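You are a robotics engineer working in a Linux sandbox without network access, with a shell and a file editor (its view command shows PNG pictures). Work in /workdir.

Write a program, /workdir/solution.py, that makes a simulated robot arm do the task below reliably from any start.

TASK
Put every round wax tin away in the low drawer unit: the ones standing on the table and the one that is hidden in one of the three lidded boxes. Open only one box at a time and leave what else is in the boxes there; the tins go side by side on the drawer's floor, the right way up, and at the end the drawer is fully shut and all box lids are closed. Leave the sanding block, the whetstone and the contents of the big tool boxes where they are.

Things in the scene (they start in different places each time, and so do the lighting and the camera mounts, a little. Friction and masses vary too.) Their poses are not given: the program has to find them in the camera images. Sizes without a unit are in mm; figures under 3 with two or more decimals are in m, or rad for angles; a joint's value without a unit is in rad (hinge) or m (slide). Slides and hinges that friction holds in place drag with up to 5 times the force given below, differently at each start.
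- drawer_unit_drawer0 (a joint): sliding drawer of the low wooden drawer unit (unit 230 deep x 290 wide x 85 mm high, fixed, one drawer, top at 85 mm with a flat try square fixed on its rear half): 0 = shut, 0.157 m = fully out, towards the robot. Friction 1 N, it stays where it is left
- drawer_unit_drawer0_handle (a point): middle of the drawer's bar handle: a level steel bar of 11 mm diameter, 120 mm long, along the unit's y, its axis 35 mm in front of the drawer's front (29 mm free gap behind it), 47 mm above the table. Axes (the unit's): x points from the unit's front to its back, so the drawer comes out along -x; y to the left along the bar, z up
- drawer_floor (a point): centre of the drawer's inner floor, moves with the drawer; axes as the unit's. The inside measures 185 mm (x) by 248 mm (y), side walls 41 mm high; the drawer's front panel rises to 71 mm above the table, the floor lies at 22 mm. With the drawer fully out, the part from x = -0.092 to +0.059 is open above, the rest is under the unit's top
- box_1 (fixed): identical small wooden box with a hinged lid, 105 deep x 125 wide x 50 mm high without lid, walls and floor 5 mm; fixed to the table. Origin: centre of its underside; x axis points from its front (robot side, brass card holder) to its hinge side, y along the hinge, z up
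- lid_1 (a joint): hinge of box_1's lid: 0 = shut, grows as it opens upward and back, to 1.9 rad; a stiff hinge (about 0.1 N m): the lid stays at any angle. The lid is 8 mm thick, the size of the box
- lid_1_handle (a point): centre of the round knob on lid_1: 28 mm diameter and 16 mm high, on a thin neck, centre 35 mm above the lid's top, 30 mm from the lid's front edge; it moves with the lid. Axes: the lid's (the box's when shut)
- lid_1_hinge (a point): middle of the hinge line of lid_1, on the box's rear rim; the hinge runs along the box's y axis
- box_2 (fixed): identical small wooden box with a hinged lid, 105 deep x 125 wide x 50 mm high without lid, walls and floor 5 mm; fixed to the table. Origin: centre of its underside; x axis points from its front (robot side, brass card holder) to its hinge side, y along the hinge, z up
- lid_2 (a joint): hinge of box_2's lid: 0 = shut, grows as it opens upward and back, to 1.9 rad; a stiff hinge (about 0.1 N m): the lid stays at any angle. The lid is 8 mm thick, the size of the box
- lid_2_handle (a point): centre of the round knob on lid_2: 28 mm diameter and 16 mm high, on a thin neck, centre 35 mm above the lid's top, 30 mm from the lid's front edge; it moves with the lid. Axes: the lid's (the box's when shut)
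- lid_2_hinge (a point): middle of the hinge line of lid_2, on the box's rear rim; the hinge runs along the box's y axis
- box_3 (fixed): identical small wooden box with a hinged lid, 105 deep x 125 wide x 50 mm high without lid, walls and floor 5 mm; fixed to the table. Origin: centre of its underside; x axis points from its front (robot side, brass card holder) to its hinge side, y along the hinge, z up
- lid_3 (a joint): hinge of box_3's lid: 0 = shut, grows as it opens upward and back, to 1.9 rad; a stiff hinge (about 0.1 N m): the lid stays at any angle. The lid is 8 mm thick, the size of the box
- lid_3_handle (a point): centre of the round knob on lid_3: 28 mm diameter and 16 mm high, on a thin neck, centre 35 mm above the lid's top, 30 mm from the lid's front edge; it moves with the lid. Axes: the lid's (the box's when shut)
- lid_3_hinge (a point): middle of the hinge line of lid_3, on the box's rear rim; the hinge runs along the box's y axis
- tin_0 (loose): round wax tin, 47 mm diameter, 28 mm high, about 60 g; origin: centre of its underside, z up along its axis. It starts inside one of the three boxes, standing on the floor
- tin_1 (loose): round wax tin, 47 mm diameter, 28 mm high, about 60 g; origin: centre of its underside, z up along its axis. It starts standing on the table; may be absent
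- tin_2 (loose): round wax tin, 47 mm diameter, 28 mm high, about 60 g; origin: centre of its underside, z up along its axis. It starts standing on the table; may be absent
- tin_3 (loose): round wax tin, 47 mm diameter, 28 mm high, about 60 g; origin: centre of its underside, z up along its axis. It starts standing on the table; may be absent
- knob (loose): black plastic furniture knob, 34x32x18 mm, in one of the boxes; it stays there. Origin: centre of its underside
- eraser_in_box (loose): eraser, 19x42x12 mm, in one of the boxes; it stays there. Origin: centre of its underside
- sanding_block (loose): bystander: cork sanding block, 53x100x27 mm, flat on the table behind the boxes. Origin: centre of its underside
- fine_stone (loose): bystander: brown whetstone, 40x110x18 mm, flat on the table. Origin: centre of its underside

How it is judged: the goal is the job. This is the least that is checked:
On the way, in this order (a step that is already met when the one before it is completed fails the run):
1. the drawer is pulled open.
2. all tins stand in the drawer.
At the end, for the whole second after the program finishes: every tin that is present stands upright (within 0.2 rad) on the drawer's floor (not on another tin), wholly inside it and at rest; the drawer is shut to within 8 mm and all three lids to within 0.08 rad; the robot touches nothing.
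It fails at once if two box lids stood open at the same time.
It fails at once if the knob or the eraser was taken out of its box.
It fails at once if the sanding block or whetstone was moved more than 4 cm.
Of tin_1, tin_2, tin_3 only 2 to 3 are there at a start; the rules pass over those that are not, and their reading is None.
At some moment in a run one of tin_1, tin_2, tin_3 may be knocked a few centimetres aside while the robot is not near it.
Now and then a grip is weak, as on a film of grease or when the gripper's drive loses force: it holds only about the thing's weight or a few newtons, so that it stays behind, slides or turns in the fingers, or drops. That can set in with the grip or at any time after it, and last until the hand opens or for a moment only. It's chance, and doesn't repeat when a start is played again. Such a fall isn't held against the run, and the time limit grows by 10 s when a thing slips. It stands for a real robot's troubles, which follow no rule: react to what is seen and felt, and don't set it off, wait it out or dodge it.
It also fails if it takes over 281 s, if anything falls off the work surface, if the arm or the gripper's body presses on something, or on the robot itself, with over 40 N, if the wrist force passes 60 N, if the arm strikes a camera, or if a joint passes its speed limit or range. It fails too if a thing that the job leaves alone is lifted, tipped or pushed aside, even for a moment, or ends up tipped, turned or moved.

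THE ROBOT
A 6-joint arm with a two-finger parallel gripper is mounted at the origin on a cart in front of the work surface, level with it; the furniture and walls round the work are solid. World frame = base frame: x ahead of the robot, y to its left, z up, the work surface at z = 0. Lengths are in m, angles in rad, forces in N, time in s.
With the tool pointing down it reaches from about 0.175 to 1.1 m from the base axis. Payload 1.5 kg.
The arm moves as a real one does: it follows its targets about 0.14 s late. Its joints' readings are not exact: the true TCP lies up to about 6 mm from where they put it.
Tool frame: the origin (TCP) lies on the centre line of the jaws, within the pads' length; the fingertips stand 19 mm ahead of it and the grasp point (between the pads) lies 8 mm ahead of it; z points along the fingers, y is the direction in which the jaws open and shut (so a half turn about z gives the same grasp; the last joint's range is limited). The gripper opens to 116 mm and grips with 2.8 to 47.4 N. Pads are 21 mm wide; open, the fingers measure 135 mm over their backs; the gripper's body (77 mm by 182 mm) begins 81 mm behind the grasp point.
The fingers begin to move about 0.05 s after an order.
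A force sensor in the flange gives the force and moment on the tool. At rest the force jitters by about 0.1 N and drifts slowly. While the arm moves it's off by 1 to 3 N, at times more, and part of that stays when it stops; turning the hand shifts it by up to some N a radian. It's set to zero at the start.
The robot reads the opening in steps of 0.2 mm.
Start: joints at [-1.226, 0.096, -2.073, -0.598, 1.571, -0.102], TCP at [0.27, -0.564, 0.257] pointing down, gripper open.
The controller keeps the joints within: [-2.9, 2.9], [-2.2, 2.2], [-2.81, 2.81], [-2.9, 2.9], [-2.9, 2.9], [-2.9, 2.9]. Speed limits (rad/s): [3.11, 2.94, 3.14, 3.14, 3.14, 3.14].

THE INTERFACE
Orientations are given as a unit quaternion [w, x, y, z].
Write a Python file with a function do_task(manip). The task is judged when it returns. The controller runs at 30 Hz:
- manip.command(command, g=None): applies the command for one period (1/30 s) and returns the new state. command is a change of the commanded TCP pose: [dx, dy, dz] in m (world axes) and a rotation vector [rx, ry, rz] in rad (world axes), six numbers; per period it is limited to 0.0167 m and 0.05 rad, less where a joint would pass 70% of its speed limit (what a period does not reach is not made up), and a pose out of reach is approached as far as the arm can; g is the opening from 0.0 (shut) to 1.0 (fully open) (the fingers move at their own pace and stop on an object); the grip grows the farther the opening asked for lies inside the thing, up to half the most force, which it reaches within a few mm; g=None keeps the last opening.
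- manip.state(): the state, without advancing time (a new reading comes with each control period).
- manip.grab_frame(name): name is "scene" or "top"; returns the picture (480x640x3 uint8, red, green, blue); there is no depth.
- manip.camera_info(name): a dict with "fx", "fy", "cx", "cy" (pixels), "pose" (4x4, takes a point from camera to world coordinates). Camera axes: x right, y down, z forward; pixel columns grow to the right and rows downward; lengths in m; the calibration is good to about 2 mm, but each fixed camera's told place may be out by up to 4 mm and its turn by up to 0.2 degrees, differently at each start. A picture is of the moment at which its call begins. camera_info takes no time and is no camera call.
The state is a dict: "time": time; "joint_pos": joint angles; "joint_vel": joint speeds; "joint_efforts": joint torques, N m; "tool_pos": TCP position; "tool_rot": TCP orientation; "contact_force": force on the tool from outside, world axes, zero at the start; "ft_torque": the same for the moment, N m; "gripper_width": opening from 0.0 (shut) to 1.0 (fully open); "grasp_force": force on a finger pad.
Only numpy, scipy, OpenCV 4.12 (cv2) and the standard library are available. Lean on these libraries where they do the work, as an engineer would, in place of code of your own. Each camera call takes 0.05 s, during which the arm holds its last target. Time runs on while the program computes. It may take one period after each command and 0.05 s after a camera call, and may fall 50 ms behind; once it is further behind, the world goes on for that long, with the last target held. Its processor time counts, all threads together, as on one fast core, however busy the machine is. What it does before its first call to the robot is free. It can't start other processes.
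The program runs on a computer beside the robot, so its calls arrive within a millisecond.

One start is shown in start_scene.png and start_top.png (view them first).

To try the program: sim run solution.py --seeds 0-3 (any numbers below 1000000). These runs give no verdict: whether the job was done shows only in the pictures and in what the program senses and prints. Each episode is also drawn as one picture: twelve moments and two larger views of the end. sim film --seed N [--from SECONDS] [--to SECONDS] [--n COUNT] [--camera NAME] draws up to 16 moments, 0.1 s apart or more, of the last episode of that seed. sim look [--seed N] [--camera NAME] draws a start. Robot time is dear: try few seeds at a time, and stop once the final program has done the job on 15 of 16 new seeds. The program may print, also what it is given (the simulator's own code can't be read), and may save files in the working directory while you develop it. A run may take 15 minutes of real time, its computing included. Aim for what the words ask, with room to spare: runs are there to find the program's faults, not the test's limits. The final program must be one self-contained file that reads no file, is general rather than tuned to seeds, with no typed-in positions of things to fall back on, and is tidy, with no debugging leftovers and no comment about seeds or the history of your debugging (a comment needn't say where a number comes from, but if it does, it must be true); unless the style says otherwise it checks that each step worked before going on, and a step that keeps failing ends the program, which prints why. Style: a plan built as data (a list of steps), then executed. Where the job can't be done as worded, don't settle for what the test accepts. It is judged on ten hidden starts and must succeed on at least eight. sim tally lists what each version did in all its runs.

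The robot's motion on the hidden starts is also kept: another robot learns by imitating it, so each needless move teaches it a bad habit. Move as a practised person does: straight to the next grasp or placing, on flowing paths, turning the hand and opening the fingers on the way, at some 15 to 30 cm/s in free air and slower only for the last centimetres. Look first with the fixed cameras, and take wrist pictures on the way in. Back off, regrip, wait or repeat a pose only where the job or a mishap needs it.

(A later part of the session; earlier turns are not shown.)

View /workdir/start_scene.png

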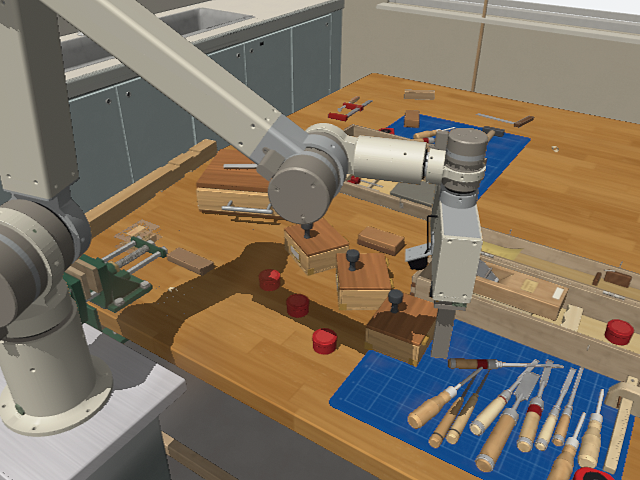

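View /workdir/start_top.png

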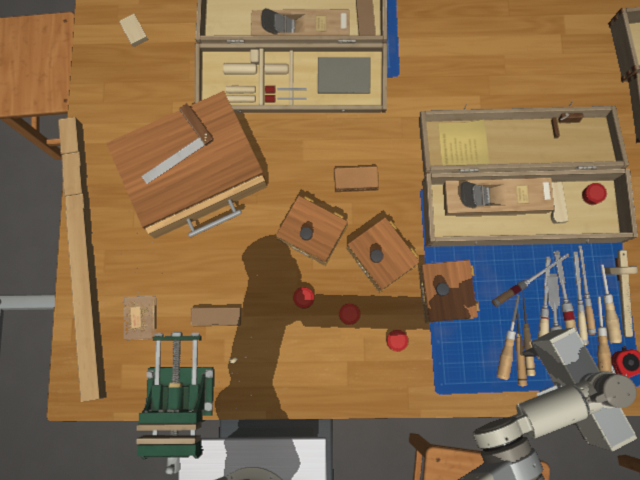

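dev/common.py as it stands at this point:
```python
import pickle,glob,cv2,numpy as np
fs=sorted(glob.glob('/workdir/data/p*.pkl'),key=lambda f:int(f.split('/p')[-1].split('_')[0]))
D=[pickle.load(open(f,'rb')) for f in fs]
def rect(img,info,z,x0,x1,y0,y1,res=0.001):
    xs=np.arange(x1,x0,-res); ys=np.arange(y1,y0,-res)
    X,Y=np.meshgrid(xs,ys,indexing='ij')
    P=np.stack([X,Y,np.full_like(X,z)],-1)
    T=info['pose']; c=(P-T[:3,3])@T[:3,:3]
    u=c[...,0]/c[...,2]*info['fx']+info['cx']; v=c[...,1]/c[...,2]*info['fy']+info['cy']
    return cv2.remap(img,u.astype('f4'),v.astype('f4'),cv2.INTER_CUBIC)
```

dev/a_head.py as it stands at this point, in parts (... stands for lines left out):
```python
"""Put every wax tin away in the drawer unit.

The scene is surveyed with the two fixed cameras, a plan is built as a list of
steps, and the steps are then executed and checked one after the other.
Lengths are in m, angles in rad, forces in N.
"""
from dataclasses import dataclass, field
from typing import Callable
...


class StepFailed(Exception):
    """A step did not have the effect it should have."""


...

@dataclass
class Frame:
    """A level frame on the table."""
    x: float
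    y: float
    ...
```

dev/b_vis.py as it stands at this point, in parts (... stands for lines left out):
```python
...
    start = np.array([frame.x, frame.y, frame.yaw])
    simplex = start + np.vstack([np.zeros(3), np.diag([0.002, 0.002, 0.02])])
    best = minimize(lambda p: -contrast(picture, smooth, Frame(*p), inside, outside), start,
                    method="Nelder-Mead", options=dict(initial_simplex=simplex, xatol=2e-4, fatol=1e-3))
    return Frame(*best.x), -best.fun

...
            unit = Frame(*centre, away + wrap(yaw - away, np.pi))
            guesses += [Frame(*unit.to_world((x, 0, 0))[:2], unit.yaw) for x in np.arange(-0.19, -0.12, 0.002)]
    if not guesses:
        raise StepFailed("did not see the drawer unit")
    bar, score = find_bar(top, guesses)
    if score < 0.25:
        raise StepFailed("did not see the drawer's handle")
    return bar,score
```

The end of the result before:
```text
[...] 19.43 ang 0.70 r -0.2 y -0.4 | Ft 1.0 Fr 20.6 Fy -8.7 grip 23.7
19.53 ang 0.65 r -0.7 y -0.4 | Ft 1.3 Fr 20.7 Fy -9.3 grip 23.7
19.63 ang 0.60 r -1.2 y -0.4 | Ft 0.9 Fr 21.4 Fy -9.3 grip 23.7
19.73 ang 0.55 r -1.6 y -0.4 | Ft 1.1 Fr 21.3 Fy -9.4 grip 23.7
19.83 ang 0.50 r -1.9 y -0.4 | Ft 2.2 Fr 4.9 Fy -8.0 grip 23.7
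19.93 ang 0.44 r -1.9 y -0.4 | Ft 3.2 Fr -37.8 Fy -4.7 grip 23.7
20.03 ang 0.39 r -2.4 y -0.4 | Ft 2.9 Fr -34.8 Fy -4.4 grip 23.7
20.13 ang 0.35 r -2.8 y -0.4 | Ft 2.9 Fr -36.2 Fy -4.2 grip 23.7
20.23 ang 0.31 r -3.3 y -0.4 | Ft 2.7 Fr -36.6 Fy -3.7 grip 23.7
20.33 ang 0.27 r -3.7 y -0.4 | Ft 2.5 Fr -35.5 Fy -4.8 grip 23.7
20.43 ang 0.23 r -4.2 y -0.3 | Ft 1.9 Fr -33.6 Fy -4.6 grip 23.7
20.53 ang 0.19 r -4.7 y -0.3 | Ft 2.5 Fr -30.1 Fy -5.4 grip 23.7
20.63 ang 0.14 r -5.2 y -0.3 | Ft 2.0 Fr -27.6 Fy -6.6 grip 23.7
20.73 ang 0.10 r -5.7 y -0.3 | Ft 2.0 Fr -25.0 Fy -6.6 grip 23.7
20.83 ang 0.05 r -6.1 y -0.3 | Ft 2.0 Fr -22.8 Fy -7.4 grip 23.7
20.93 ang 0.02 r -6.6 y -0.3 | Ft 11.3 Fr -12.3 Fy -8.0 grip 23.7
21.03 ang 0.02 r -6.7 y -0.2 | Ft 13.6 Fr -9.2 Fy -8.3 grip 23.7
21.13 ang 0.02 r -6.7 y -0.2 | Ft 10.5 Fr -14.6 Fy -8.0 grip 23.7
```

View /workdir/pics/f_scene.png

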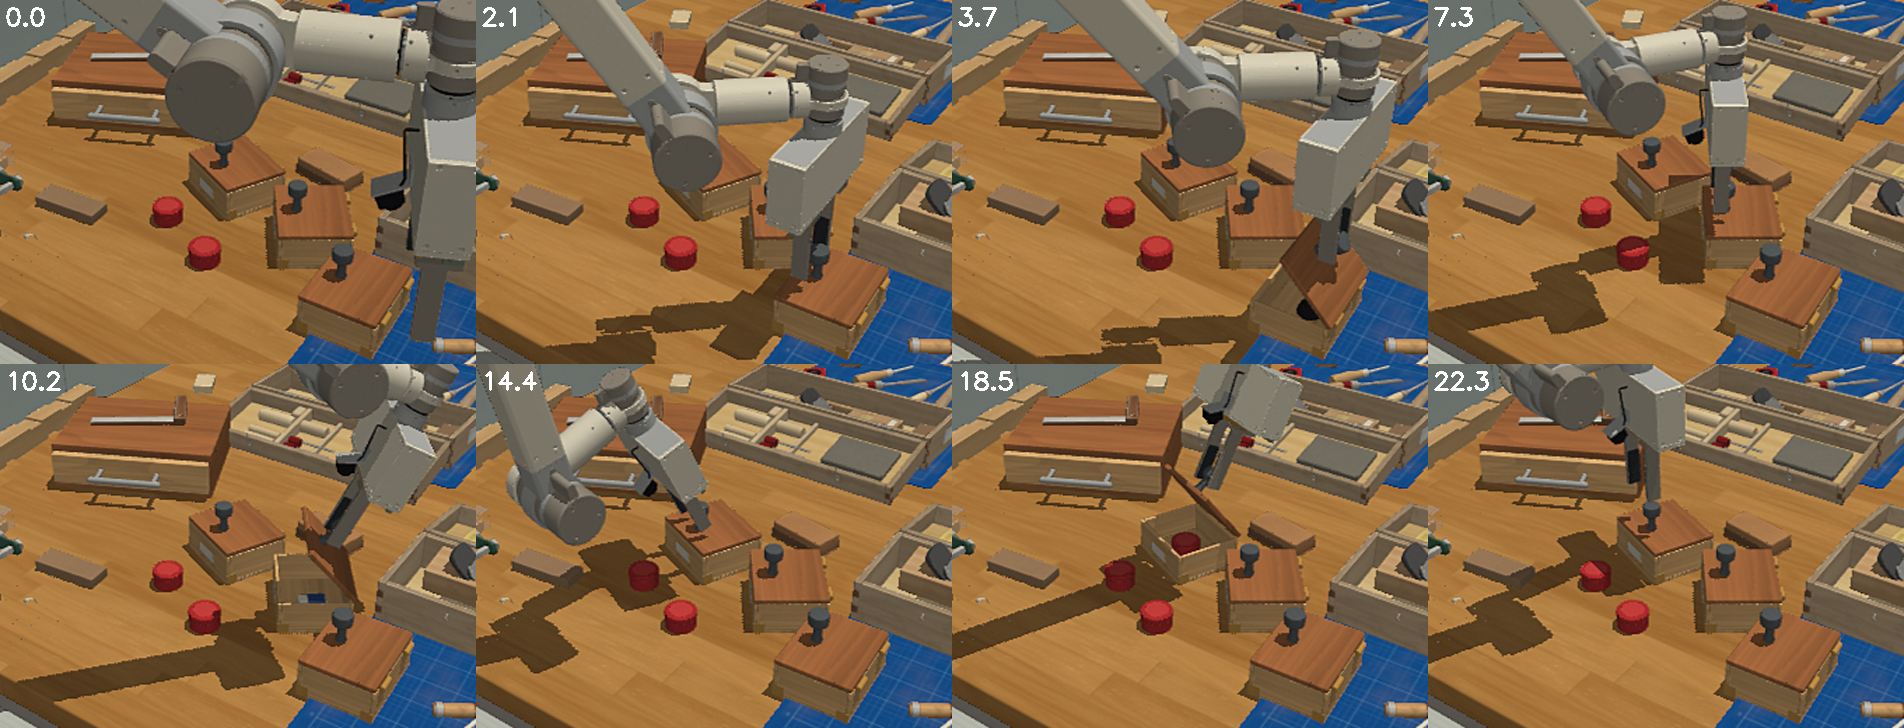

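```bash
cd /workdir; cat > solution.py <<'E'
"""Put every wax tin away in the drawer unit.

The scene is surveyed with the two fixed cameras, a plan is built as a list of
steps, and the steps are then executed and checked one after the other.
Lengths are in m, angles in rad, forces in N.
"""
from collections import deque
from dataclasses import dataclass, field
from typing import Callable

import cv2
import numpy as np
from scipy.optimize import least_squares, minimize
from scipy.spatial.transform import Rotation

cv2.setNumThreads(1)

# The things.
TIN_RADIUS, TIN_HEIGHT = 0.0235, 0.028
BOX_HALF = np.array([0.0525, 0.0625])
BOX_HEIGHT, BOX_WALL, LID_THICKNESS = 0.050, 0.005, 0.008
KNOB_RADIUS, KNOB_HEIGHT = 0.014, 0.016
KNOB_FROM_HINGE = np.array([-0.075, 0.0, 0.043])
UNIT_HALF, UNIT_HEIGHT = np.array([0.115, 0.145]), 0.085
BAR_RADIUS, BAR_HALF_LENGTH, BAR_HEIGHT, BAR_STANDOFF = 0.0055, 0.060, 0.047, 0.035
DRAWER_HALF, DRAWER_FLOOR, DRAWER_RIM = np.array([0.0925, 0.124]), 0.022, 0.071
BAR_TO_FLOOR_CENTRE, BAR_TO_UNIT_TOP = 0.148, 0.050

# The robot.
PERIOD = 1 / 30
FULL_OPENING = 0.116
GRASP_AHEAD, TIPS_AHEAD = 0.008, 0.011        # TCP to grasp point, grasp point to fingertips
FINGER_HALF = np.array([0.0105, 0.005])
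BODY_HALF, BODY_BEHIND = np.array([0.0385, 0.091]), 0.081

# How the job is done.
FAST, STEADY, SLOW, CREEP = 0.28, 0.15, 0.08, 0.04
ACCELERATION = 0.9
POSE_SCALE = np.array([1, 1, 1, 0.21, 0.21])  # turns count as travel, which limits their speed
HAND_RADIUS, HEADROOM = 0.055, 0.025          # room kept round and under the fingers in transit
FINGER_GAP = 0.011                            # between each open finger and what it is to grip
LIGHT_SQUEEZE, FIRM_SQUEEZE = 0.0008, 0.006   # how far inside a thing the opening is set
TIN_GRIP_HEIGHT = 0.019
DRAWER_PULL = 0.150
LID_PEEK, LID_OPEN, LID_AJAR = 0.9, 1.8, 0.05
CRASH_FORCE = 30.0
ATTEMPTS = 4

UP = np.array([0.0, 0.0, 1.0])
CIRCLE = np.array([(np.cos(a), np.sin(a), 0.0) for a in np.arange(24) * np.pi / 12])


class StepFailed(Exception):
    """A step did not have the effect it should have."""


# ---------------------------------------------------------------- geometry

def wrap(angle, period=2 * np.pi):
    return (angle + period / 2) % period - period / 2


def at_height(point, z):
    return np.array([point[0], point[1], z])


def level_distance(a, b):
    return np.linalg.norm((np.asarray(a) - b)[..., :2], axis=-1)


def outline(half, z, extent=1.0):
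    """Points along the four sides of a level rectangle."""
    t = np.linspace(-extent, extent, 31)
    sides = [(np.full_like(t, s * half[0]), t * half[1]) for s in (-1, 1)]
    sides += [(t * half[0], np.full_like(t, s * half[1])) for s in (-1, 1)]
    xy = np.concatenate(sides, axis=1).T
    return np.column_stack([xy, np.full(len(xy), z)])


def cylinder(centre, axis, radius, height):
    """Points on the two rims of a cylinder."""
    across = np.cross(axis, (0.6, 0.48, 0.64))
    across /= np.linalg.norm(across)
    rim = centre + radius * CIRCLE[:, :2] @ [across, np.cross(axis, across)]
    return np.vstack([rim + axis * height / 2, rim - axis * height / 2])


def rectangle_distance(points, half):
    """Level distance of points from a centred rectangle, negative inside it."""
    excess = np.abs(points[..., :2]) - half
    return np.linalg.norm(np.maximum(excess, 0), axis=-1) + np.minimum(excess.max(-1), 0)


@dataclass
class Frame:
    """A level frame on the table."""
    x: float
    y: float
    yaw: float

    @property
    def axes(self):
        c, s = np.cos(self.yaw), np.sin(self.yaw)
        return np.array([[c, s, 0.0], [-s, c, 0.0], [0.0, 0.0, 1.0]])

    def to_world(self, points):
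        return np.asarray(points) @ self.axes + (self.x, self.y, 0.0)

    def to_local(self, points):
        return (np.asarray(points) - (self.x, self.y, 0.0)) @ self.axes.T

    def advanced(self, distance):
        return Frame(*self.to_world((distance, 0, 0))[:2], self.yaw)


@dataclass
class Site:
    """A surface a tin can stand on; with a rim, it is seen only through the opening."""
    name: str
    floor: float
    frame: Frame = field(default_factory=lambda: Frame(0.0, 0.0, 0.0))
    half: np.ndarray = field(default_factory=lambda: np.full(2, np.inf))
    rim: float | None = None

    def covers(self, points):
        return (np.abs(self.frame.to_local(points)[..., :2]) < self.half).all(-1)

    def shows(self, camera, pixels):
        return self.covers(camera.on_plane(pixels, self.rim or self.floor + TIN_HEIGHT / 2))


@dataclass(eq=False)
class Tin:
    centre: np.ndarray
    site: Site
    axis: np.ndarray = field(default_factory=UP.copy)

    @property
    def rims(self):
        return cylinder(self.centre, self.axis, TIN_RADIUS, TIN_HEIGHT)


@dataclass(eq=False)
class Box:
    frame: Frame
    angle: float = 0.0

    def lid_to_world(self, points, angle):
        """Place points given relative to the hinge of the shut lid."""
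        c, s = np.cos(angle), np.sin(angle)
        turned = np.asarray(points) @ np.array([[c, 0, -s], [0, 1, 0], [s, 0, c]])
        return self.frame.to_world(turned + (BOX_HALF[0], 0, BOX_HEIGHT))

    def knob(self, angle):
        return self.lid_to_world(KNOB_FROM_HINGE, angle)

    def knob_rims(self, angle):
        return self.lid_to_world(KNOB_RIMS, angle)

    def angle_at(self, point):
        """The lid angle that puts the knob nearest to a point."""
        x, _, z = self.frame.to_local(point) - (BOX_HALF[0], 0, BOX_HEIGHT)
        return np.arctan2(x, z) - np.arctan2(KNOB_FROM_HINGE[0], KNOB_FROM_HINGE[2])

    @property
    def inside(self):
        return Site("box", BOX_WALL, self.frame, BOX_HALF - BOX_WALL, BOX_HEIGHT)

    @property
    def site(self):
        if self.angle > LID_PEEK / 2:
            return self.inside
        return Site("lid", BOX_HEIGHT + LID_THICKNESS, self.frame, BOX_HALF)

    @property
    def edges(self):
        lid = outline(BOX_HALF, LID_THICKNESS) - (BOX_HALF[0], 0, 0)
        walls = [self.frame.to_world(outline(BOX_HALF - inset, BOX_HEIGHT)) for inset in (0, BOX_WALL)]
        return np.vstack([*walls, self.lid_to_world(lid, self.angle), self.knob_rims(self.angle)])


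KNOB_RIMS = cylinder(KNOB_FROM_HINGE, UP, KNOB_RADIUS, KNOB_HEIGHT)


@dataclass
class Drawer:
    shut: Frame                               # under the middle of the bar, with the drawer shut
    extension: float = 0.0

    def bar(self, extension):
        return self.shut.to_world((-extension, 0, BAR_HEIGHT))

    @property
    def floor(self):
        return self.shut.advanced(BAR_TO_FLOOR_CENTRE - self.extension)

    @property
    def site(self):
        return Site("drawer", DRAWER_FLOOR, self.floor, DRAWER_HALF, DRAWER_RIM)

    @property
    def edges(self):
        top = self.shut.advanced(BAR_TO_UNIT_TOP + UNIT_HALF[0]).to_world(outline(UNIT_HALF, UNIT_HEIGHT))
        across = np.linspace(-1, 1, 41)[:, None] * self.shut.axes[1]
        bar = self.bar(self.extension) + BAR_RADIUS * UP + across * BAR_HALF_LENGTH
        front = at_height(self.bar(self.extension - BAR_STANDOFF), DRAWER_RIM) + across * UNIT_HALF[1]
        walls = self.floor.to_world(outline(DRAWER_HALF, DRAWER_RIM))
        return np.vstack([top, bar, front, walls])

    def free_place(self, tins):
        """Where the next tin goes: two rows of two, or else the roomiest spot left."""
        front, back = -DRAWER_HALF[0], BAR_TO_UNIT_TOP - BAR_TO_FLOOR_CENTRE + self.extension
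        xs = front + TIN_RADIUS + 0.017, back - TIN_RADIUS - 0.016
        side = DRAWER_HALF[1] * 0.46
        regular = [(x, y, DRAWER_FLOOR) for y in (side, -side) for x in xs[::-1]]
        spare = [(x, y, DRAWER_FLOOR) for x in np.linspace(*xs, 7) for y in np.linspace(-1.25, 1.25, 15) * side]
        held = np.array([TIN_RADIUS, TIN_RADIUS + FINGER_GAP + 2 * FINGER_HALF[1]])
        others = self.floor.to_local(np.reshape([tin.centre for tin in tins], (-1, 3)))

        def room(place):
            return rectangle_distance(others - place, held).min(initial=np.inf) - TIN_RADIUS

        place = next((p for p in regular if room(p) > 0.007), None) or max(spare, key=room)
        if room(place) < 0.002:
            raise StepFailed("no room is left in the drawer")
        return self.floor.to_world(place)


# ---------------------------------------------------------------- seeing

class Camera:
    def __init__(self, info):
        self.focal = np.array([info["fx"], info["fy"]])
        self.centre = np.array([info["cx"], info["cy"]])
        pose = np.array(info["pose"])
        self.rotation, self.position = pose[:3, :3], pose[:3, 3]

    def project(self, points):
        local = (np.asarray(points) - self.position) @ self.rotation
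        return local[..., :2] / local[..., 2:] * self.focal + self.centre

    def on_plane(self, pixels, z):
        flat = (np.asarray(pixels, float) - self.centre) / self.focal
        rays = np.concatenate([flat, np.ones_like(flat[..., :1])], -1) @ self.rotation.T
        return self.position + rays * (z - self.position[2]) / rays[..., 2:]

    def pixels_per_metre(self, point):
        return self.focal[0] / ((point - self.position) @ self.rotation[:, 2])

    def outside(self, points, pixels):
        """How many pixels outside the silhouette of a convex body each pixel lies."""
        normals = CIRCLE[:, :2].T
        return (pixels @ normals - (self.project(points) @ normals).max(0)).max(-1)


class Picture:
    """A camera frame split into colour layers that shadows hardly change."""

    def __init__(self, camera, rgb):
        self.camera = camera
        r, g, b = (channel.astype(np.float32) + 1 for channel in cv2.split(rgb))
        self.value = np.maximum(np.maximum(r, g), b)
        self.saturation = 1 - np.minimum(np.minimum(r, g), b) / self.value
        self.hue = (g - b) / np.maximum(r - b, 1)
        self.warm = (r > g) & (self.saturation > 0.4)
        self.red = self.warm & (self.hue < 0.2)
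        self.grey = np.clip((0.42 - self.saturation) / 0.25, 0, 1)

    def sample(self, layer, pixels):
        flat = cv2.remap(layer, pixels.astype(np.float32).reshape(1, -1, 2), None, cv2.INTER_LINEAR)
        return flat.reshape(pixels.shape[:-1])

    def contrast(self, layer, on, off):
        """How much more of a layer there is at one set of world points than at another."""
        on, off = (self.sample(layer, self.camera.project(points)).mean(-1) for points in (on, off))
        return on - off

    def patch(self, point, radius):
        """The pixels round a world point."""
        reach = radius * self.camera.pixels_per_metre(point)
        low, high = (np.clip(self.camera.project(point) + s * reach, 0, self.red.shape[::-1]).astype(int)
                     for s in (-1, 1))
        return np.mgrid[low[0]:high[0], low[1]:high[1]].reshape(2, -1).T


def values(layer, pixels):
    return layer[pixels[:, 1], pixels[:, 0]]


def blobs(mask, min_area):
    """The pixels (column, row) of each connected region."""
    _, labels, stats, _ = cv2.connectedComponentsWithStats(mask.astype(np.uint8))
    return [np.argwhere(labels[v:v + h, u:u + w] == label)[:, ::-1] + (u, v)
            for label, (u, v, w, h, area) in enumerate(stats) if label and area >= min_area]


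def opened(mask, size):
    return cv2.morphologyEx(mask.astype(np.uint8), cv2.MORPH_OPEN, np.ones((size, size), np.uint8))


def fit_frame(picture, layer, guesses, on, off):
    """The frame in which the points `on` lie on a layer and the points `off` beside it."""
    smooth = cv2.GaussianBlur(layer, (0, 0), 0.8)

    def cost(parameters):
        frame = Frame(*parameters)
        return -picture.contrast(smooth, frame.to_world(on), frame.to_world(off))

    start = np.array(min(((g.x, g.y, g.yaw) for g in guesses), key=cost))
    simplex = start + np.vstack([np.zeros(3), np.diag([0.002, 0.002, 0.02])])
    best = minimize(cost, start, method="Nelder-Mead", options=dict(initial_simplex=simplex, xatol=2e-4, fatol=1e-3))
    return Frame(*best.x), -best.fun


def find_knobs(top):
    """The lid knobs, and a layer that marks wood of the lids' colour."""
    bench_hue = np.median(top.hue[top.warm])
    knobs, hues = [], []
    for pixels in blobs((top.grey > 0.5) & (top.value < 150), 60):
        centre = top.camera.on_plane(pixels.mean(0), BOX_HEIGHT + KNOB_FROM_HINGE[2])
        radius = np.linalg.norm(pixels - pixels.mean(0), axis=1).max() / top.camera.pixels_per_metre(centre)
        around = top.sample(top.hue, top.camera.project(centre + 1.8 * KNOB_RADIUS * CIRCLE))
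        if abs(radius - KNOB_RADIUS) < 0.006 and np.mean((around > 0.25) & (around < bench_hue - 0.02)) > 0.8:
            knobs.append(centre)
            hues.append(np.median(around))
    if len(knobs) != 3:
        raise StepFailed(f"saw {len(knobs)} lid knobs instead of 3")
    share = (bench_hue - top.hue) / (bench_hue - np.median(hues))
    return knobs, (np.clip(2 * share - 0.5, 0, 1) * (top.warm & (top.hue > 0.25))).astype(np.float32)


def find_box(top, wood, knob):
    """The box under a knob: the knob gives its place, the lid's outline its direction."""
    def placed(yaw):
        return Frame(knob[0], knob[1], yaw).advanced(-BOX_HALF[0] - KNOB_FROM_HINGE[0])

    on, off = (outline(BOX_HALF + margin, BOX_HEIGHT + LID_THICKNESS, 0.9) for margin in (-0.003, 0.003))
    lid, score = fit_frame(top, wood, [placed(yaw) for yaw in np.arange(-np.pi, np.pi, 0.04)], on, off)
    if score < 0.25:
        raise StepFailed("did not see the outline of a lid")
    return Box(placed(wrap(lid.yaw)))


def bar_template():
    """Points on the drawer's bar and just beside it."""
    along = np.linspace(-1, 1, 21) * (BAR_HALF_LENGTH - 0.002)
    return [np.array([(s * across, y, BAR_HEIGHT) for s in (-1, 1) for y in along]
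                     + 5 * [(0, s * (BAR_HALF_LENGTH + beyond), BAR_HEIGHT) for s in (-1, 1)])
            for across, beyond in ((0.003, 0.0), (0.008, 0.006))]


def find_drawer(top, wood):
    """The drawer: the unit's top says where to look for the bar, the bar gives the pose."""
    guesses = []
    for pixels in blobs(opened(wood > 0.5, 5), 4000):
        points = top.camera.on_plane(pixels, UNIT_HEIGHT)[:, :2]
        centre, size, angle = cv2.minAreaRect(points.astype(np.float32))
        if np.abs(np.sort(size) - 2 * UNIT_HALF).max() < 0.06:
            yaw = np.radians(angle) + (np.pi / 2 if size[0] > size[1] else 0)
            away = np.arctan2(centre[1], centre[0])
            unit = Frame(*centre, away + wrap(yaw - away, np.pi))
            guesses += [unit.advanced(x - UNIT_HALF[0] - BAR_STANDOFF) for x in np.arange(-0.04, 0.04, 0.002)]
    if not guesses:
        raise StepFailed("did not see the drawer unit")
    bar, score = fit_frame(top, top.grey, guesses, *bar_template())
    if score < 0.3:
        raise StepFailed("did not see the drawer's handle")
    return Drawer(bar)


def drawer_extension(pictures, drawer, low=-0.01, high=0.17):
    """How far the drawer is out, or None if its bar is not seen."""
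    extensions = np.arange(low, high, 0.0005)
    shifts = extensions[:, None, None] * drawer.shut.axes[0]
    on, off = (drawer.shut.to_world(points) - shifts for points in bar_template())
    score = sum(p.contrast(cv2.GaussianBlur(p.grey, (0, 0), 0.6), on, off) for p in pictures)
    return float(extensions[score.argmax()]) if score.max() > 0.35 else None


def lid_angle(pictures, box, high=1.92):
    """The angle at which a lid's knob is seen, or None."""
    angles = np.arange(-0.02, high, 0.01)
    rims = np.array([box.knob_rims(angle) for angle in angles])
    normals, score = CIRCLE[:, :2], 0
    for picture in pictures:
        corners = picture.camera.project(rims)
        border = np.take_along_axis(corners, (corners @ normals.T).argmax(1)[..., None], 1)
        inner, outer = (picture.sample(picture.grey, border + s * 1.3 * normals) for s in (-1, 1))
        score = score + (inner - outer).mean(-1) / len(pictures)
    return max(float(angles[score.argmax()]), 0.0) if score.max() > 0.4 else None


def fit_tin(pictures, tin):
    """Move an upright tin until its silhouettes match the red seen; also returns how well they do."""
    views = []
    for picture in pictures:
        pixels = picture.patch(tin.centre, 2 * TIN_RADIUS)
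        pixels = pixels[(values(picture.grey, pixels) < 0.5) | values(picture.red, pixels)]
        if tin.site.rim:
            pixels = pixels[tin.site.shows(picture.camera, pixels)]
        views.append((picture.camera, pixels, values(picture.red, pixels)))
    red = np.concatenate([view[2] for view in views])

    def outside(shift):
        rims = tin.rims + (*shift, 0)
        return np.concatenate([camera.outside(rims, pixels) for camera, pixels, _ in views])

    if red.sum() < 40:
        return tin, 0.0
    shift = least_squares(lambda mm: np.clip(0.5 - outside(mm / 1000) / 3, 0, 1) - red, np.zeros(2),
                          diff_step=1e-3, xtol=1e-2, ftol=1e-3, max_nfev=20).x / 1000
    distance = outside(shift)
    match = np.sum(red & (distance < 0.5)) / max(np.sum((distance < -0.5) | (red & (distance < 4))), 1)
    return Tin(tin.centre + (*shift, 0), tin.site), match


class Scene:
    """What is known of the things, and the cameras that tell it."""

    def __init__(self, manip):
        self.manip = manip
        self.cameras = {name: Camera(manip.camera_info(name)) for name in ("top", "scene")}
        top, side = self.look()
        knobs, _ = find_knobs(top)
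        self.table = Site("table", 0.0)
        self.loose = self.find_table_tins(top, knobs)
        self.align_cameras(top, side)

        knobs, wood = find_knobs(top)
        self.drawer = find_drawer(top, wood)
        self.boxes = sorted((find_box(top, wood, knob) for knob in knobs),
                            key=lambda box: level_distance(box.knob(0), self.drawer.bar(0)))
        self.stowed = []
        self.other_red = {picture.camera: self.red_besides_tins(picture) for picture in (top, side)}
        pale = opened(top.saturation < np.median(top.saturation[top.warm]) - 0.1, 3)
        self.clutter = top.camera.on_plane(np.argwhere(pale)[::7, ::-1], 0.02)

    def look(self, *names):
        return [Picture(self.cameras[name], self.manip.grab_frame(name)) for name in names or self.cameras]

    def find_table_tins(self, top, knobs):
        """Red discs of a tin's size with bare bench round them."""
        tins = []
        bench = top.warm & (top.saturation > np.median(top.saturation[top.warm]) - 0.07)
        for pixels in blobs(top.red, 200):
            tin, match = fit_tin([top], Tin(top.camera.on_plane(pixels.mean(0), TIN_HEIGHT / 2), self.table))
            around = top.patch(tin.centre, 2 * TIN_RADIUS)
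            if match > 0.85 and values(bench & ~top.red, around).sum() > 0.5 * len(around):
                tins.append(tin)
        if len(tins) not in (2, 3):
            raise StepFailed(f"saw {len(tins)} tins on the table instead of 2 or 3")
        return tins

    def align_cameras(self, top, side):
        """Share out the cameras' disagreement about the tins, so that both tell the same places."""
        fits = [(tin, *fit_tin([side], tin)) for tin in self.loose]
        gaps = [seen.centre - tin.centre for tin, seen, match in fits if match > 0.85]
        if gaps:
            gap = np.mean(gaps, axis=0)
            top.camera.position += 0.4 * gap
            side.camera.position -= 0.6 * gap
            for tin in self.loose:
                tin.centre += 0.4 * gap

    def red_besides_tins(self, picture):
        red = picture.red.copy()
        for tin in self.loose:
            pixels = picture.patch(tin.centre, 2 * TIN_RADIUS)
            red[pixels[:, 1], pixels[:, 0]] = False
        return cv2.dilate(red.astype(np.uint8), np.ones((9, 9), np.uint8)) > 0

    def spot_tins(self, picture):
        """A rough place for each tin that a picture shows."""
        sites = [box.site for box in self.boxes] + [self.drawer.site, self.table]
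        camera, tins = picture.camera, []
        for pixels in blobs(opened(picture.red & ~self.other_red[camera], 3), 60):
            site = next(site for site in sites if site.shows(camera, pixels.mean(0)))
            z = site.floor + TIN_HEIGHT / 2
            rims = camera.project(Tin(camera.on_plane(pixels.mean(0), z), site).rims)
            count = max(1, round(len(pixels) / cv2.contourArea(cv2.convexHull(rims.astype(np.float32)))))
            _, _, centres = cv2.kmeans(pixels.astype(np.float32), count, None,
                                       (cv2.TERM_CRITERIA_MAX_ITER, 10, 0), 2, cv2.KMEANS_PP_CENTERS)
            tins += [Tin(camera.on_plane(centre, z), site) for centre in centres]
        return tins

    def update_loose(self, pictures):
        """Find the tins that are outside the drawer."""
        self.loose = []
        for picture in pictures:
            self.loose += [tin for tin in self.spot_tins(picture) if tin.site.name != "drawer"
                           and all(level_distance(tin.centre, known.centre) > 1.7 * TIN_RADIUS for known in self.loose)]

    def update_stowed(self, top):
        """Find the tins in the drawer; those that do not stand on its floor count as loose."""
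        self.stowed = []
        for rough in self.spot_tins(top):
            if rough.site.name == "drawer":
                tin, match = fit_tin([top], rough)
                (self.stowed if match > 0.85 else self.loose).append(tin)

    def shows_tin(self, picture, box):
        pixels = np.argwhere(picture.red)[:, ::-1]
        return box.inside.shows(picture.camera, pixels).sum() > 25

    def obstacles(self, without=None):
        tins = [tin.rims for tin in self.loose + self.stowed if tin is not without]
        return np.vstack([self.drawer.edges, self.clutter, *tins, *(box.edges for box in self.boxes)])


# ---------------------------------------------------------------- moving

@dataclass
class Waypoint:
    """A pose of the grasp point; speed and opening hold on the way to it."""
    position: np.ndarray
    yaw: float
    speed: float = FAST
    opening: float | None = None
    tilt: float = 0.0
    blend: float = 0.04

    @property
    def pose(self):
        return np.array([*self.position, self.yaw, self.tilt])


def tool_rotation(pose):
    return Rotation.from_euler("ZYX", [pose[3], pose[4], np.pi])


def rounded_path(start, waypoints):
    """Dense points along the waypoints, corners rounded, and the index of the waypoint each leads to."""
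    corners = np.array([start] + [w.pose for w in waypoints]) * POSE_SCALE
    lengths = np.maximum(np.linalg.norm(np.diff(corners, axis=0), axis=1), 1e-9)
    points, legs = [corners[0]], [0]

    def extend(end, leg, control=None):
        begin = points[-1]
        control = (begin + end) / 2 if control is None else control
        count = int(np.linalg.norm(end - begin) / 0.001) + 2
        t = np.linspace(0, 1, count + 1)[1:, None]
        points.extend((1 - t) ** 2 * begin + 2 * t * (1 - t) * control + t ** 2 * end)
        legs.extend([leg] * count)

    for leg, waypoint in enumerate(waypoints[:-1]):
        before, corner, after = corners[leg:leg + 3]
        entry = corner + (before - corner) * min(waypoint.blend / lengths[leg], 0.9 if leg == 0 else 0.5)
        leave = corner + (after - corner) * min(waypoint.blend / lengths[leg + 1], 0.5)
        extend(entry, leg)
        extend((entry + 2 * corner + leave) / 4, leg, (entry + corner) / 2)
        extend(leave, leg + 1, (corner + leave) / 2)
    extend(corners[-1], len(waypoints) - 1)
    points = np.array(points)
    distinct = np.append(True, np.linalg.norm(np.diff(points, axis=0), axis=1) > 1e-6)
    return points[distinct], np.array(legs)[distinct]


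def trajectory(start, waypoints):
    """One (pose, waypoint) for each control period, within the speed and acceleration limits."""
    points, legs = rounded_path(start, waypoints)
    if len(points) < 3:
        return [(waypoints[-1].pose, waypoints[-1])]
    steps = np.linalg.norm(np.diff(points, axis=0), axis=1)
    tangents = np.diff(points, axis=0) / steps[:, None]
    curvature = np.linalg.norm(np.diff(tangents, axis=0), axis=1) / steps[1:]
    squared = np.array([w.speed for w in waypoints])[legs] ** 2
    squared[1:-1] = np.minimum(squared[1:-1], 1.5 * ACCELERATION / (curvature + 1e-9))
    squared[[0, -1]] = 0
    gain = 2 * ACCELERATION * np.append(0, np.cumsum(steps))
    squared = np.minimum.accumulate(squared - gain) + gain
    squared = np.minimum.accumulate((squared + gain)[::-1])[::-1] - gain
    speed = np.sqrt(np.maximum(squared, 1e-8))
    times = np.append(0, np.cumsum(2 * steps / (speed[:-1] + speed[1:])))
    ticks = np.linspace(0, times[-1], int(times[-1] / PERIOD) + 2)[1:]
    poses = np.column_stack([np.interp(ticks, times, column) for column in points.T]) / POSE_SCALE
    return [(pose, waypoints[leg]) for pose, leg in zip(poses, legs[np.searchsorted(times, ticks)])]


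class Arm:
    """Drives the grasp point in the cameras' coordinates; a pose is (x, y, z, yaw, tilt)."""

    def __init__(self, manip):
        self.manip = manip
        self.state = manip.state()
        self.forces = deque([self.force], maxlen=8)
        self.offset = np.zeros(3)             # the arm's reading less the cameras' for one point
        self.offset_covariance = np.diag([1.0, 1.0, 0.0]) * 0.004 ** 2
        yaw, tilt, _ = self.rotation.as_euler("ZYX")
        self.target = np.array([*self.position, yaw, tilt])

    @property
    def rotation(self):
        return Rotation.from_quat(self.state["tool_rot"], scalar_first=True)

    @property
    def position(self):
        return self.state["tool_pos"] + self.rotation.apply(GRASP_AHEAD * UP) - self.offset

    @property
    def force(self):
        return np.array(self.state["contact_force"])

    @property
    def width(self):
        return self.state["gripper_width"] * FULL_OPENING

    def holds(self, size):
        return self.state["grasp_force"] > 0.2 and abs(self.width - size) < 0.004

    def force_rise(self, direction):
        """The rise of the force on the tool in the last quarter second; blind to the sensor's drift."""
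        return (self.forces[-1] - self.forces[0]) @ direction

    def learn_offset(self, point, direction):
        """Take in that, along one direction, the hand is now at a point the cameras have seen."""
        spread = self.offset_covariance @ direction
        gain = spread / (direction @ spread + 0.001 ** 2)
        change = gain * ((self.position - point) @ direction)
        self.offset += change
        self.target[:3] -= change
        self.offset_covariance += np.diag([1.0, 1.0, 0.0]) * 0.0015 ** 2 - np.outer(gain, spread)

    def step(self, pose=None, opening=None):
        pose = self.target if pose is None else pose
        old, new = tool_rotation(self.target), tool_rotation(pose)
        shift = pose[:3] - self.target[:3] + old.apply(GRASP_AHEAD * UP) - new.apply(GRASP_AHEAD * UP)
        g = None if opening is None else float(np.clip(opening / FULL_OPENING, 0, 1))
        self.state = self.manip.command([*shift, *(new * old.inv()).as_rotvec()], g)
        self.target = np.array(pose)
        self.forces.append(self.force)

    def halt(self):
        """Take the target back to where the lagging arm is."""
        goal = np.array([*self.position, *self.target[3:]])
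        count = int(np.linalg.norm(goal - self.target) / 0.012) + 1
        for pose in np.linspace(self.target, goal, count + 1)[1:]:
            self.step(pose)

    def move(self, waypoints, until=lambda: False, linger=0):
        """Follow the waypoints, then stay `linger` periods; returns True if `until` ended it early."""
        path = trajectory(self.target, waypoints)
        for pose, waypoint in path + path[-1:] * linger:
            self.step(pose, waypoint.opening)
            if until():
                return True
            if np.linalg.norm(self.forces[-1] - self.forces[0]) > CRASH_FORCE and self.state["grasp_force"] < 1:
                self.halt()
                raise StepFailed("the hand ran into something")
        return False

    def grip(self, size, squeeze):
        """Close on a thing of known size and wait for the fingers to come to rest."""
        widths = deque(maxlen=3)
        for count in range(30):
            self.step(opening=size - squeeze)
            widths.append(self.width)
            if count > 3 and max(widths) - min(widths) < 0.0005:
                break
        return self.holds(size)

    def release(self, opening):
        for _ in range(15):
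            self.step(opening=opening)
            if self.width > opening - FINGER_GAP:
                break


def transit_heights(start, goal, obstacles):
    """The lowest heights above start and goal between which a straight move clears everything."""
    share = np.linspace(0, 1, 25)
    track = start + share[:, None] * (goal - start)
    obstacles = obstacles[level_distance(obstacles, track[12]) < level_distance(start, goal) / 2 + HAND_RADIUS]
    near = level_distance(track[:, None], obstacles) < HAND_RADIUS
    needed = (near * obstacles[:, 2]).max(1, initial=TIN_HEIGHT) + TIN_GRIP_HEIGHT + HEADROOM
    first = max(needed[0], start[2]) + np.arange(0, 0.15, 0.005)
    last = ((needed[1:] - (1 - share[1:]) * first[:, None]) / share[1:]).max(1)
    last = np.maximum(last, goal[2] + 0.05)
    best = np.argmin(first + last + 0.1 * np.abs(first - last))
    return first[best], last[best]


def choose_grasp(point, obstacles, preferred_yaw):
    """The yaw and opening that leave fingers and body most room round a standing tin."""
    obstacles = obstacles[(level_distance(obstacles, point) < 0.13) & (obstacles[:, 2] > point[2] - TIPS_AHEAD)]
    tall = obstacles[:, 2] > point[2] + BODY_BEHIND - 0.012
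    options = []
    for turn in np.linspace(-np.pi / 2, np.pi / 2, 25):
        local = np.abs(Frame(point[0], point[1], preferred_yaw + turn).to_local(obstacles))
        body_room = rectangle_distance(local[tall], BODY_HALF).min(initial=np.inf)
        for gap in (FINGER_GAP, 0.009, 0.007, 0.005, 0.003):
            finger = (0, TIN_RADIUS + gap + FINGER_HALF[1], 0)
            room = min(gap, body_room, rectangle_distance(local - finger, FINGER_HALF).min(initial=np.inf))
            options.append((room - 0.002 * abs(turn), preferred_yaw + turn, 2 * (TIN_RADIUS + gap)))
    return max(options)[1:]


# ---------------------------------------------------------------- the job

class Job:
    """The skills that the plan's steps call; each raises StepFailed unless it has seen or felt success."""

    def __init__(self, manip):
        self.scene = Scene(manip)
        self.arm = Arm(manip)
        self.tin_count = len(self.scene.loose) + 1
        self.tin_box = None                   # the box in which the hidden tin was seen

    def route(self, goal, yaw, opening=None, final=0.02):
        """Up, across and down to a goal, slowly for the final stretch."""
        start, start_yaw = self.arm.target[:3], self.arm.target[3]
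        first, last = transit_heights(start, goal, self.scene.obstacles())
        return [Waypoint(at_height(start, first), start_yaw),
                Waypoint(at_height(goal, last), yaw, opening=opening),
                Waypoint(goal + final * UP, yaw, opening=opening),
                Waypoint(goal, yaw, SLOW, opening)]

    def reach(self, waypoints, until=lambda: False):
        """Bring the open hand down to a goal; returns True if `until` ended it early."""
        arm, goal = self.arm, waypoints[-1].position

        def blocked():
            return level_distance(arm.position, goal) < 0.015 and arm.force_rise(UP) > 7

        if not arm.move(waypoints, lambda: blocked() or until()):
            return False
        if not blocked():
            return True
        arm.halt()
        if arm.position[2] > goal[2] + 0.008:
            raise StepFailed("the fingers landed on something")
        return False

    def take_stock(self):
        """After a mishap: let go, move out of the cameras' way and find everything again."""
        arm, scene = self.arm, self.scene
        opening = min(arm.width + 2 * FINGER_GAP, 2 * (TIN_RADIUS + FINGER_GAP))
        arm.release(opening)
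        aside = scene.drawer.shut.to_world((-0.26, 0.17, 0.22))
        arm.move(self.route(aside, arm.target[3])[:1] + [Waypoint(at_height(arm.target, 0.2), arm.target[3]),
                                                         Waypoint(aside, scene.drawer.shut.yaw)], linger=4)
        pictures = scene.look()
        extension = drawer_extension(pictures, scene.drawer)
        if extension is not None:
            scene.drawer.extension = extension
        for box in scene.boxes:
            angle = lid_angle(pictures, box)
            box.angle = box.angle if angle is None else angle
        scene.update_loose(pictures)
        scene.update_stowed(pictures[0])

    # The drawer.

    def open_drawer(self):
        arm, drawer = self.arm, self.scene.drawer
        yaw, opening = drawer.shut.yaw - np.pi / 2, 2 * BAR_RADIUS + 0.020
        self.reach(self.route(drawer.bar(drawer.extension) - 0.004 * UP, yaw, opening, final=0.03))
        if not arm.grip(2 * BAR_RADIUS, LIGHT_SQUEEZE):
            raise StepFailed("the fingers missed the handle")
        arm.move([Waypoint(drawer.bar(DRAWER_PULL) - 0.004 * UP, yaw, 0.2)], linger=3)
        if not arm.holds(2 * BAR_RADIUS):
            raise StepFailed("the handle slipped from the fingers")
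        arm.release(opening)
        extension = drawer_extension(self.scene.look(), drawer, DRAWER_PULL - 0.015, DRAWER_PULL + 0.015)
        if extension is None:
            raise StepFailed("the drawer is not seen to be open")
        drawer.extension = extension
        arm.learn_offset(drawer.bar(extension), drawer.shut.axes[0])

    def push_point(self, extension):
        """Where the fingers' edges touch the front of the bar."""
        return self.scene.drawer.bar(extension + BAR_RADIUS + FINGER_HALF[0]) - 0.003 * UP

    def inspect(self):
        """From in front of the drawer, ready to push it, see that nothing is left to do."""
        scene = self.scene
        self.reach(self.route(self.push_point(scene.drawer.extension + 0.014), scene.drawer.shut.yaw, 0.05))
        top, = scene.look("top")
        scene.update_loose([top])
        scene.update_stowed(top)
        if len(scene.stowed) < self.tin_count:
            raise StepFailed(f"only {len(scene.stowed)} of {self.tin_count} tins stand in the drawer")
        self.check_lids(top)

    def shut_drawer(self):
        arm, drawer = self.arm, self.scene.drawer
        yaw, inward = drawer.shut.yaw, drawer.shut.axes[0]
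        start = self.push_point(drawer.extension + 0.014)
        if np.linalg.norm(arm.target[:3] - start) > 0.01:
            self.reach(self.route(start, yaw, 0.05))

        def stopped():
            remaining = (self.push_point(0) - arm.position) @ inward
            return arm.force_rise(-inward) > (6 if remaining < 0.015 else 15)

        arm.move([Waypoint(self.push_point(min(0.012, drawer.extension)), yaw, STEADY),
                  Waypoint(self.push_point(-0.016), yaw, CREEP)], stopped, linger=4)
        arm.halt()
        clear = arm.target[:3] - 0.025 * inward
        arm.move([Waypoint(clear + 0.02 * UP, yaw), Waypoint(clear - 0.04 * inward + 0.1 * UP, yaw)])
        extension = drawer_extension(self.scene.look(), drawer)
        if extension is None or extension > 0.004:
            raise StepFailed("the drawer is not seen to be shut")
        drawer.extension = extension

    # The boxes.

    def check_lids(self, top, without=None):
        for box in self.scene.boxes:
            if box is not without and (lid_angle([top], box, high=0.4) or 0) > LID_AJAR:
                raise StepFailed("a lid stands ajar")

    def grip_knob(self, box):
        """Grip lightly along the hinge, so that the knob can turn between the pads."""
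        arm, knob = self.arm, box.knob(box.angle)
        self.reach(self.route(knob - 0.003 * UP, box.frame.yaw, 2 * (KNOB_RADIUS + FINGER_GAP)))
        arm.step(opening=2 * KNOB_RADIUS - LIGHT_SQUEEZE)
        top, = self.scene.look("top")
        if not arm.grip(2 * KNOB_RADIUS, LIGHT_SQUEEZE):
            raise StepFailed("the fingers missed the knob")
        self.check_lids(top, without=box)
        arm.learn_offset(knob, box.frame.axes[1])

    def swing_lid(self, box, angles, until=lambda: False, linger=0):
        """Lead the gripped knob round the hinge through (angle, speed) stages."""
        arm, across = self.arm, box.frame.axes[1]
        shift = across * ((arm.position - box.knob(0)) @ across) - 0.003 * UP
        waypoints, begin = [], box.angle_at(arm.target[:3] - shift)
        for end, speed in angles:
            steps = np.linspace(begin, end, int(abs(end - begin) / 0.1) + 2)[1:]
            waypoints += [Waypoint(box.knob(angle) + shift, box.frame.yaw, speed) for angle in steps]
            begin = end
        contact = deque([True], maxlen=5)

        def watch():
            box.angle = box.angle_at(arm.position - shift)
            contact.append(arm.holds(2 * KNOB_RADIUS))
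            if not any(contact):
                arm.halt()
                raise StepFailed("the knob slipped from the fingers")
            return until()

        return arm.move(waypoints, watch, linger)

    def release_knob(self):
        self.arm.release(2 * (KNOB_RADIUS + FINGER_GAP))

    def lower_lid(self, box):
        """Swing the gripped lid down until it is felt to meet the box."""
        def seated():
            opening_direction = (box.knob(0.01) - box.knob(0)) / (0.01 * np.linalg.norm(KNOB_FROM_HINGE))
            return box.angle < 0.12 and self.arm.force_rise(opening_direction) > 5

        felt = self.swing_lid(box, [(min(0.1, box.angle / 2), STEADY), (-0.2, SLOW)], seated, linger=5)
        self.arm.halt()
        if not felt:
            raise StepFailed("the lid was not felt to shut")
        box.angle = 0.0
        self.release_knob()

    def shut_lids(self, without=None):
        for box in self.scene.boxes:
            if box is not without and box.angle > LID_AJAR:
                self.grip_knob(box)
                self.lower_lid(box)

    def search(self, box):
        """Lift a lid and look in: open it wide if the tin is there, shut it again if not."""
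        self.shut_lids(without=box)
        self.grip_knob(box)
        looked = False

        def seen_empty():
            nonlocal looked
            if looked or box.angle < LID_PEEK:
                return False
            looked = True
            if self.scene.shows_tin(*self.scene.look("scene"), box):
                self.tin_box = box
            return self.tin_box is not box

        if self.swing_lid(box, [(LID_OPEN, STEADY)], seen_empty, linger=3):
            self.lower_lid(box)
        elif self.tin_box is box:
            self.release_knob()
        else:
            raise StepFailed("the lid did not open")

    # The tins.

    def locate_tin(self, pictures, near):
        scene = self.scene
        scene.update_loose(pictures)
        if not scene.loose:
            raise StepFailed("no tin is in sight")
        tin = min(scene.loose, key=lambda rough: level_distance(rough.centre, near))
        fitted, match = fit_tin(pictures, tin)
        if match < 0.8:
            raise StepFailed("the tin is not seen standing upright")
        tin.centre = fitted.centre
        return tin

    def pick(self, tin):
        """Grip a tin, with a last look on the way down in case it has moved."""
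        arm, scene = self.arm, self.scene
        for _ in range(ATTEMPTS):
            point = at_height(tin.centre, tin.site.floor + TIN_GRIP_HEIGHT)
            preferred = tin.site.frame.yaw if tin.site.name == "box" else scene.drawer.shut.yaw
            yaw, opening = choose_grasp(point, scene.obstacles(without=tin), preferred)
            pictures = []

            def moved():
                if pictures or tin.site.rim or np.linalg.norm(arm.target[:3] - point) > 0.05:
                    return False
                pictures.extend(scene.look("scene"))
                seen, match = fit_tin(pictures, tin)
                return match < 0.7 or level_distance(seen.centre, tin.centre) > 0.005

            if not self.reach(self.route(point, yaw, opening), moved):
                break
            arm.halt()
            tin = self.locate_tin(pictures, tin.centre)
        if not arm.grip(2 * TIN_RADIUS, FIRM_SQUEEZE):
            raise StepFailed("the fingers missed the tin")
        scene.loose.remove(tin)

    def place(self):
        """Carry the tin to the drawer and set it down; returns False if it slips out on the way."""
        arm, drawer = self.arm, self.scene.drawer
        place = drawer.free_place(self.scene.stowed)
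        point, yaw = place + TIN_GRIP_HEIGHT * UP, drawer.shut.yaw

        def lost():
            return arm.width < 2 * TIN_RADIUS - FIRM_SQUEEZE / 2

        def landed():
            return level_distance(arm.position, point) < 0.01 and arm.force_rise(UP) > 3.5

        waypoints = self.route(point + 0.004 * UP, yaw) + [Waypoint(point - 0.014 * UP, yaw, CREEP)]
        stopped = arm.move(waypoints, lambda: lost() or landed(), linger=4)
        arm.halt()
        if lost():
            return False
        if not stopped or arm.position[2] > point[2] + 0.02:
            raise StepFailed("the tin was not felt to meet the drawer's floor")
        arm.release(2 * (TIN_RADIUS + FINGER_GAP))
        self.scene.stowed.append(Tin(place + TIN_HEIGHT / 2 * UP, drawer.site))
        return True

    def stow(self, near):
        """Put the loose tin nearest to a point into the drawer."""
        self.pick(self.locate_tin(self.scene.look(), near))
        if not self.place():
            raise StepFailed("the tin slipped from the fingers")

    def stow_hidden(self):
        if self.tin_box is None:
            raise StepFailed("no tin was seen in any box")
        self.stow(self.tin_box.frame.to_world((0, 0, 0)))


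@dataclass
class Step:
    name: str
    action: Callable[[], None]
    done: Callable[[], bool] = lambda: False  # lets a step be passed over, at first or after a mishap


def build_plan(job):
    scene = job.scene
    plan = [Step("open the drawer", job.open_drawer, lambda: scene.drawer.extension > DRAWER_PULL - 0.008)]
    plan += [Step(f"search box {number}", lambda box=box: job.search(box),
                  lambda: job.tin_box is not None and job.tin_box.angle > LID_OPEN - 0.15)
             for number, box in enumerate(scene.boxes, 1)]
    plan += [Step("put the hidden tin away", job.stow_hidden, lambda: len(scene.stowed) > 0),
             Step("shut the box", job.shut_lids)]
    plan += [Step(f"put tin {count} away", lambda: job.stow(job.arm.position),
                  lambda count=count: len(scene.stowed) >= count)
             for count in range(2, job.tin_count + 1)]
    plan += [Step("inspect the work", job.inspect),
             Step("shut the drawer", job.shut_drawer, lambda: scene.drawer.extension < 0.003)]
    return plan


def execute(plan, job):
    for step in plan:
        for attempt in range(1, ATTEMPTS + 1):
            try:
                if not step.done():
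                    step.action()
                    print(f"{step.name}: done")
                break
            except StepFailed as failure:
                print(f"{step.name}: attempt {attempt} failed, {failure}")
                job.take_stock()
        else:
            raise StepFailed(f"could not {step.name}")


def do_task(manip):
    try:
        job = Job(manip)
        execute(build_plan(job), job)
    except StepFailed as failure:
        print(f"stopped: {failure}")
    else:
        print("all tins are put away")
E
cat > dev/off.py <<'E'
import sys; sys.path.insert(0,'/workdir')
from common import *
import solution as S, time
np.set_printoptions(precision=4,suppress=True,linewidth=200)
class M:
    def __init__(s,info,fr): s.i=info; s.f=fr
    def camera_info(s,n): return s.i[n]
    def grab_frame(s,n): return s.f[n]
def load(name):
    r=pickle.load(open(f'/workdir/data/r{name}.pkl','rb'))
    fr={}
    for t,n,f in r['F']: fr.setdefault(n,f)
    return r,S.Scene(M(r['info'],fr))
if __name__=='__main__':
  for d in D:
    t=time.time(); sc=S.Scene(M({n:d[n+'_info'] for n in('top','scene')},d)); t1=time.time(); P=sc.look(); t2=time.time()
    f=[S.fit_tin(P,x) for x in sc.loose]; t3=time.time()
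    print('%.2f %.3f %.3f'%(t1-t,t2-t1,t3-t2),len(sc.clutter),[round(float(m),2) for _,m in f],[round(np.degrees(b.frame.yaw)) for b in sc.boxes],[S.lid_angle(P[:1],b,0.4) for b in sc.boxes],S.drawer_extension(P,sc.drawer),S.drawer_extension(P[1:],sc.drawer))
  r,sc=load('78267')
  F=r['F']
  for i in range(0,len(F),2):
    P=[S.Picture(sc.cameras[n],f) for t,n,f in F[i:i+2]]
    print(round(F[i][0],1),S.drawer_extension(P,sc.drawer),[S.lid_angle(P,b) for b in sc.boxes],[S.lid_angle(P[:1],b,0.4) for b in sc.boxes],[sc.shows_tin(P[1],b) for b in sc.boxes])
E
python3 dev/off.py
```

```text
0.37 0.020 0.047 19257 [0.95, 0.96, 0.96] [-23, -61, -90] [0.0, 0.0, 0.0] 0.0005000000000000091 None
0.63 0.018 0.036 19647 [0.96, 0.97] [-26, -56, -88] [0.0, 0.0, 0.0] 0.0005000000000000091 None
0.45 0.018 0.074 19888 [0.97, 0.96, 0.96] [-28, -56, -83] [0.0, 0.0, 0.0] 8.673617379884035e-18 None
0.37 0.017 0.044 20012 [0.95, 0.96] [-29, -59, -86] [0.0, 0.0, 0.0] 0.0005000000000000091 None
0.33 0.017 0.039 18709 [0.91, 0.94] [-28, -57, -89] [0.0, 0.0, 0.0] 8.673617379884035e-18 0.005000000000000013
0.42 0.016 0.059 19663 [0.95, 0.97, 0.95] [-30, -58, -84] [0.0, 0.0, 0.0] 8.673617379884035e-18 None
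0.34 0.010 0.034 19776 [0.95, 0.95] [-26, -53, -85] [0.0, 0.0, 0.0] 0.0005000000000000091 None
0.38 0.013 0.055 19080 [0.89, 0.88, 0.94] [-22, -58, -86] [0.0, 0.0, 0.0] 8.673617379884035e-18 None
0.33 0.013 0.030 19443 [0.94, 0.94] [-26, -58, -88] [0.0, 0.0, 0.0] 0.0005000000000000091 None
0.41 0.015 0.061 19873 [0.97, 0.97, 0.97] [-21, -60, -85] [0.0, 0.0, 0.0] 0.0005000000000000091 None
0.43 0.011 0.027 19539 [0.95, 0.96] [-22, -58, -83] [0.0, 0.0, 0.0] 8.673617379884035e-18 None
0.35 0.014 0.042 18943 [0.97, 0.96] [-29, -56, -85] [0.0, 0.0, 0.0] 8.673617379884035e-18 None
0 0.0005000000000000091 [0.0, 0.009999999999999998, 0.0] [0.0, 0.0, 0.0] [np.False_, np.False_, np.False_]
4.1 0.0010000000000000096 [0.009999999999999998, 0.009999999999999998, 0.0] [0.0, 0.0, 0.0] [np.False_, np.False_, np.False_]
6.5 0.14950000000000013 [0.009999999999999998, 0.009999999999999998, 0.0] [0.0, 0.0, 0.0] [np.False_, np.False_, np.False_]
9.0 0.14900000000000013 [None, 0.009999999999999998, 0.0] [None, 0.0, 0.0] [np.False_, np.False_, np.False_]
10.7 0.14900000000000013 [None, 0.009999999999999998, 0.0] [None, 0.0, 0.0] [np.True_, np.False_, np.False_]
11.4 0.14900000000000013 [None, 0.009999999999999998, 0.0] [None, 0.0, 0.0] [np.True_, np.False_, np.False_]
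12.3 0.14900000000000013 [None, 0.009999999999999998, 0.0] [None, 0.009999999999999998, 0.0] [np.True_, np.False_, np.False_]
16.7 0.14900000000000013 [0.11, None, 0.0] [0.09, None, 0.0] [np.True_, np.False_, np.False_]
18.3 0.14900000000000013 [0.11, None, 0.0] [0.09, None, 0.0] [np.True_, np.False_, np.False_]
19.1 0.14900000000000013 [0.11, None, 0.0] [0.09, None, 0.0] [np.True_, np.False_, np.False_]
19.9 0.14900000000000013 [0.11, None, 0.0] [0.09, None, None] [np.True_, np.False_, np.False_]
24.3 0.14900000000000013 [0.09, 0.09999999999999999, None] [0.09, 0.09999999999999999, None] [np.False_, np.False_, np.False_]
26.0 0.14900000000000013 [0.11, 0.09999999999999999, None] [0.09, 0.09999999999999999, None] [np.True_, np.False_, np.False_]
26.7 0.14900000000000013 [0.11, 0.09999999999999999, None] [0.09999999999999999, 0.09, None] [np.True_, np.False_, np.False_]
27.5 0.14900000000000013 [0.11, 0.09999999999999999, None] [0.09999999999999999, 0.09999999999999999, None] [np.True_, np.False_, np.False_]
30.4 0.14900000000000013 [0.11, 0.09999999999999999, None] [0.09999999999999999, 0.09, None] [np.True_, np.False_, np.False_]
```

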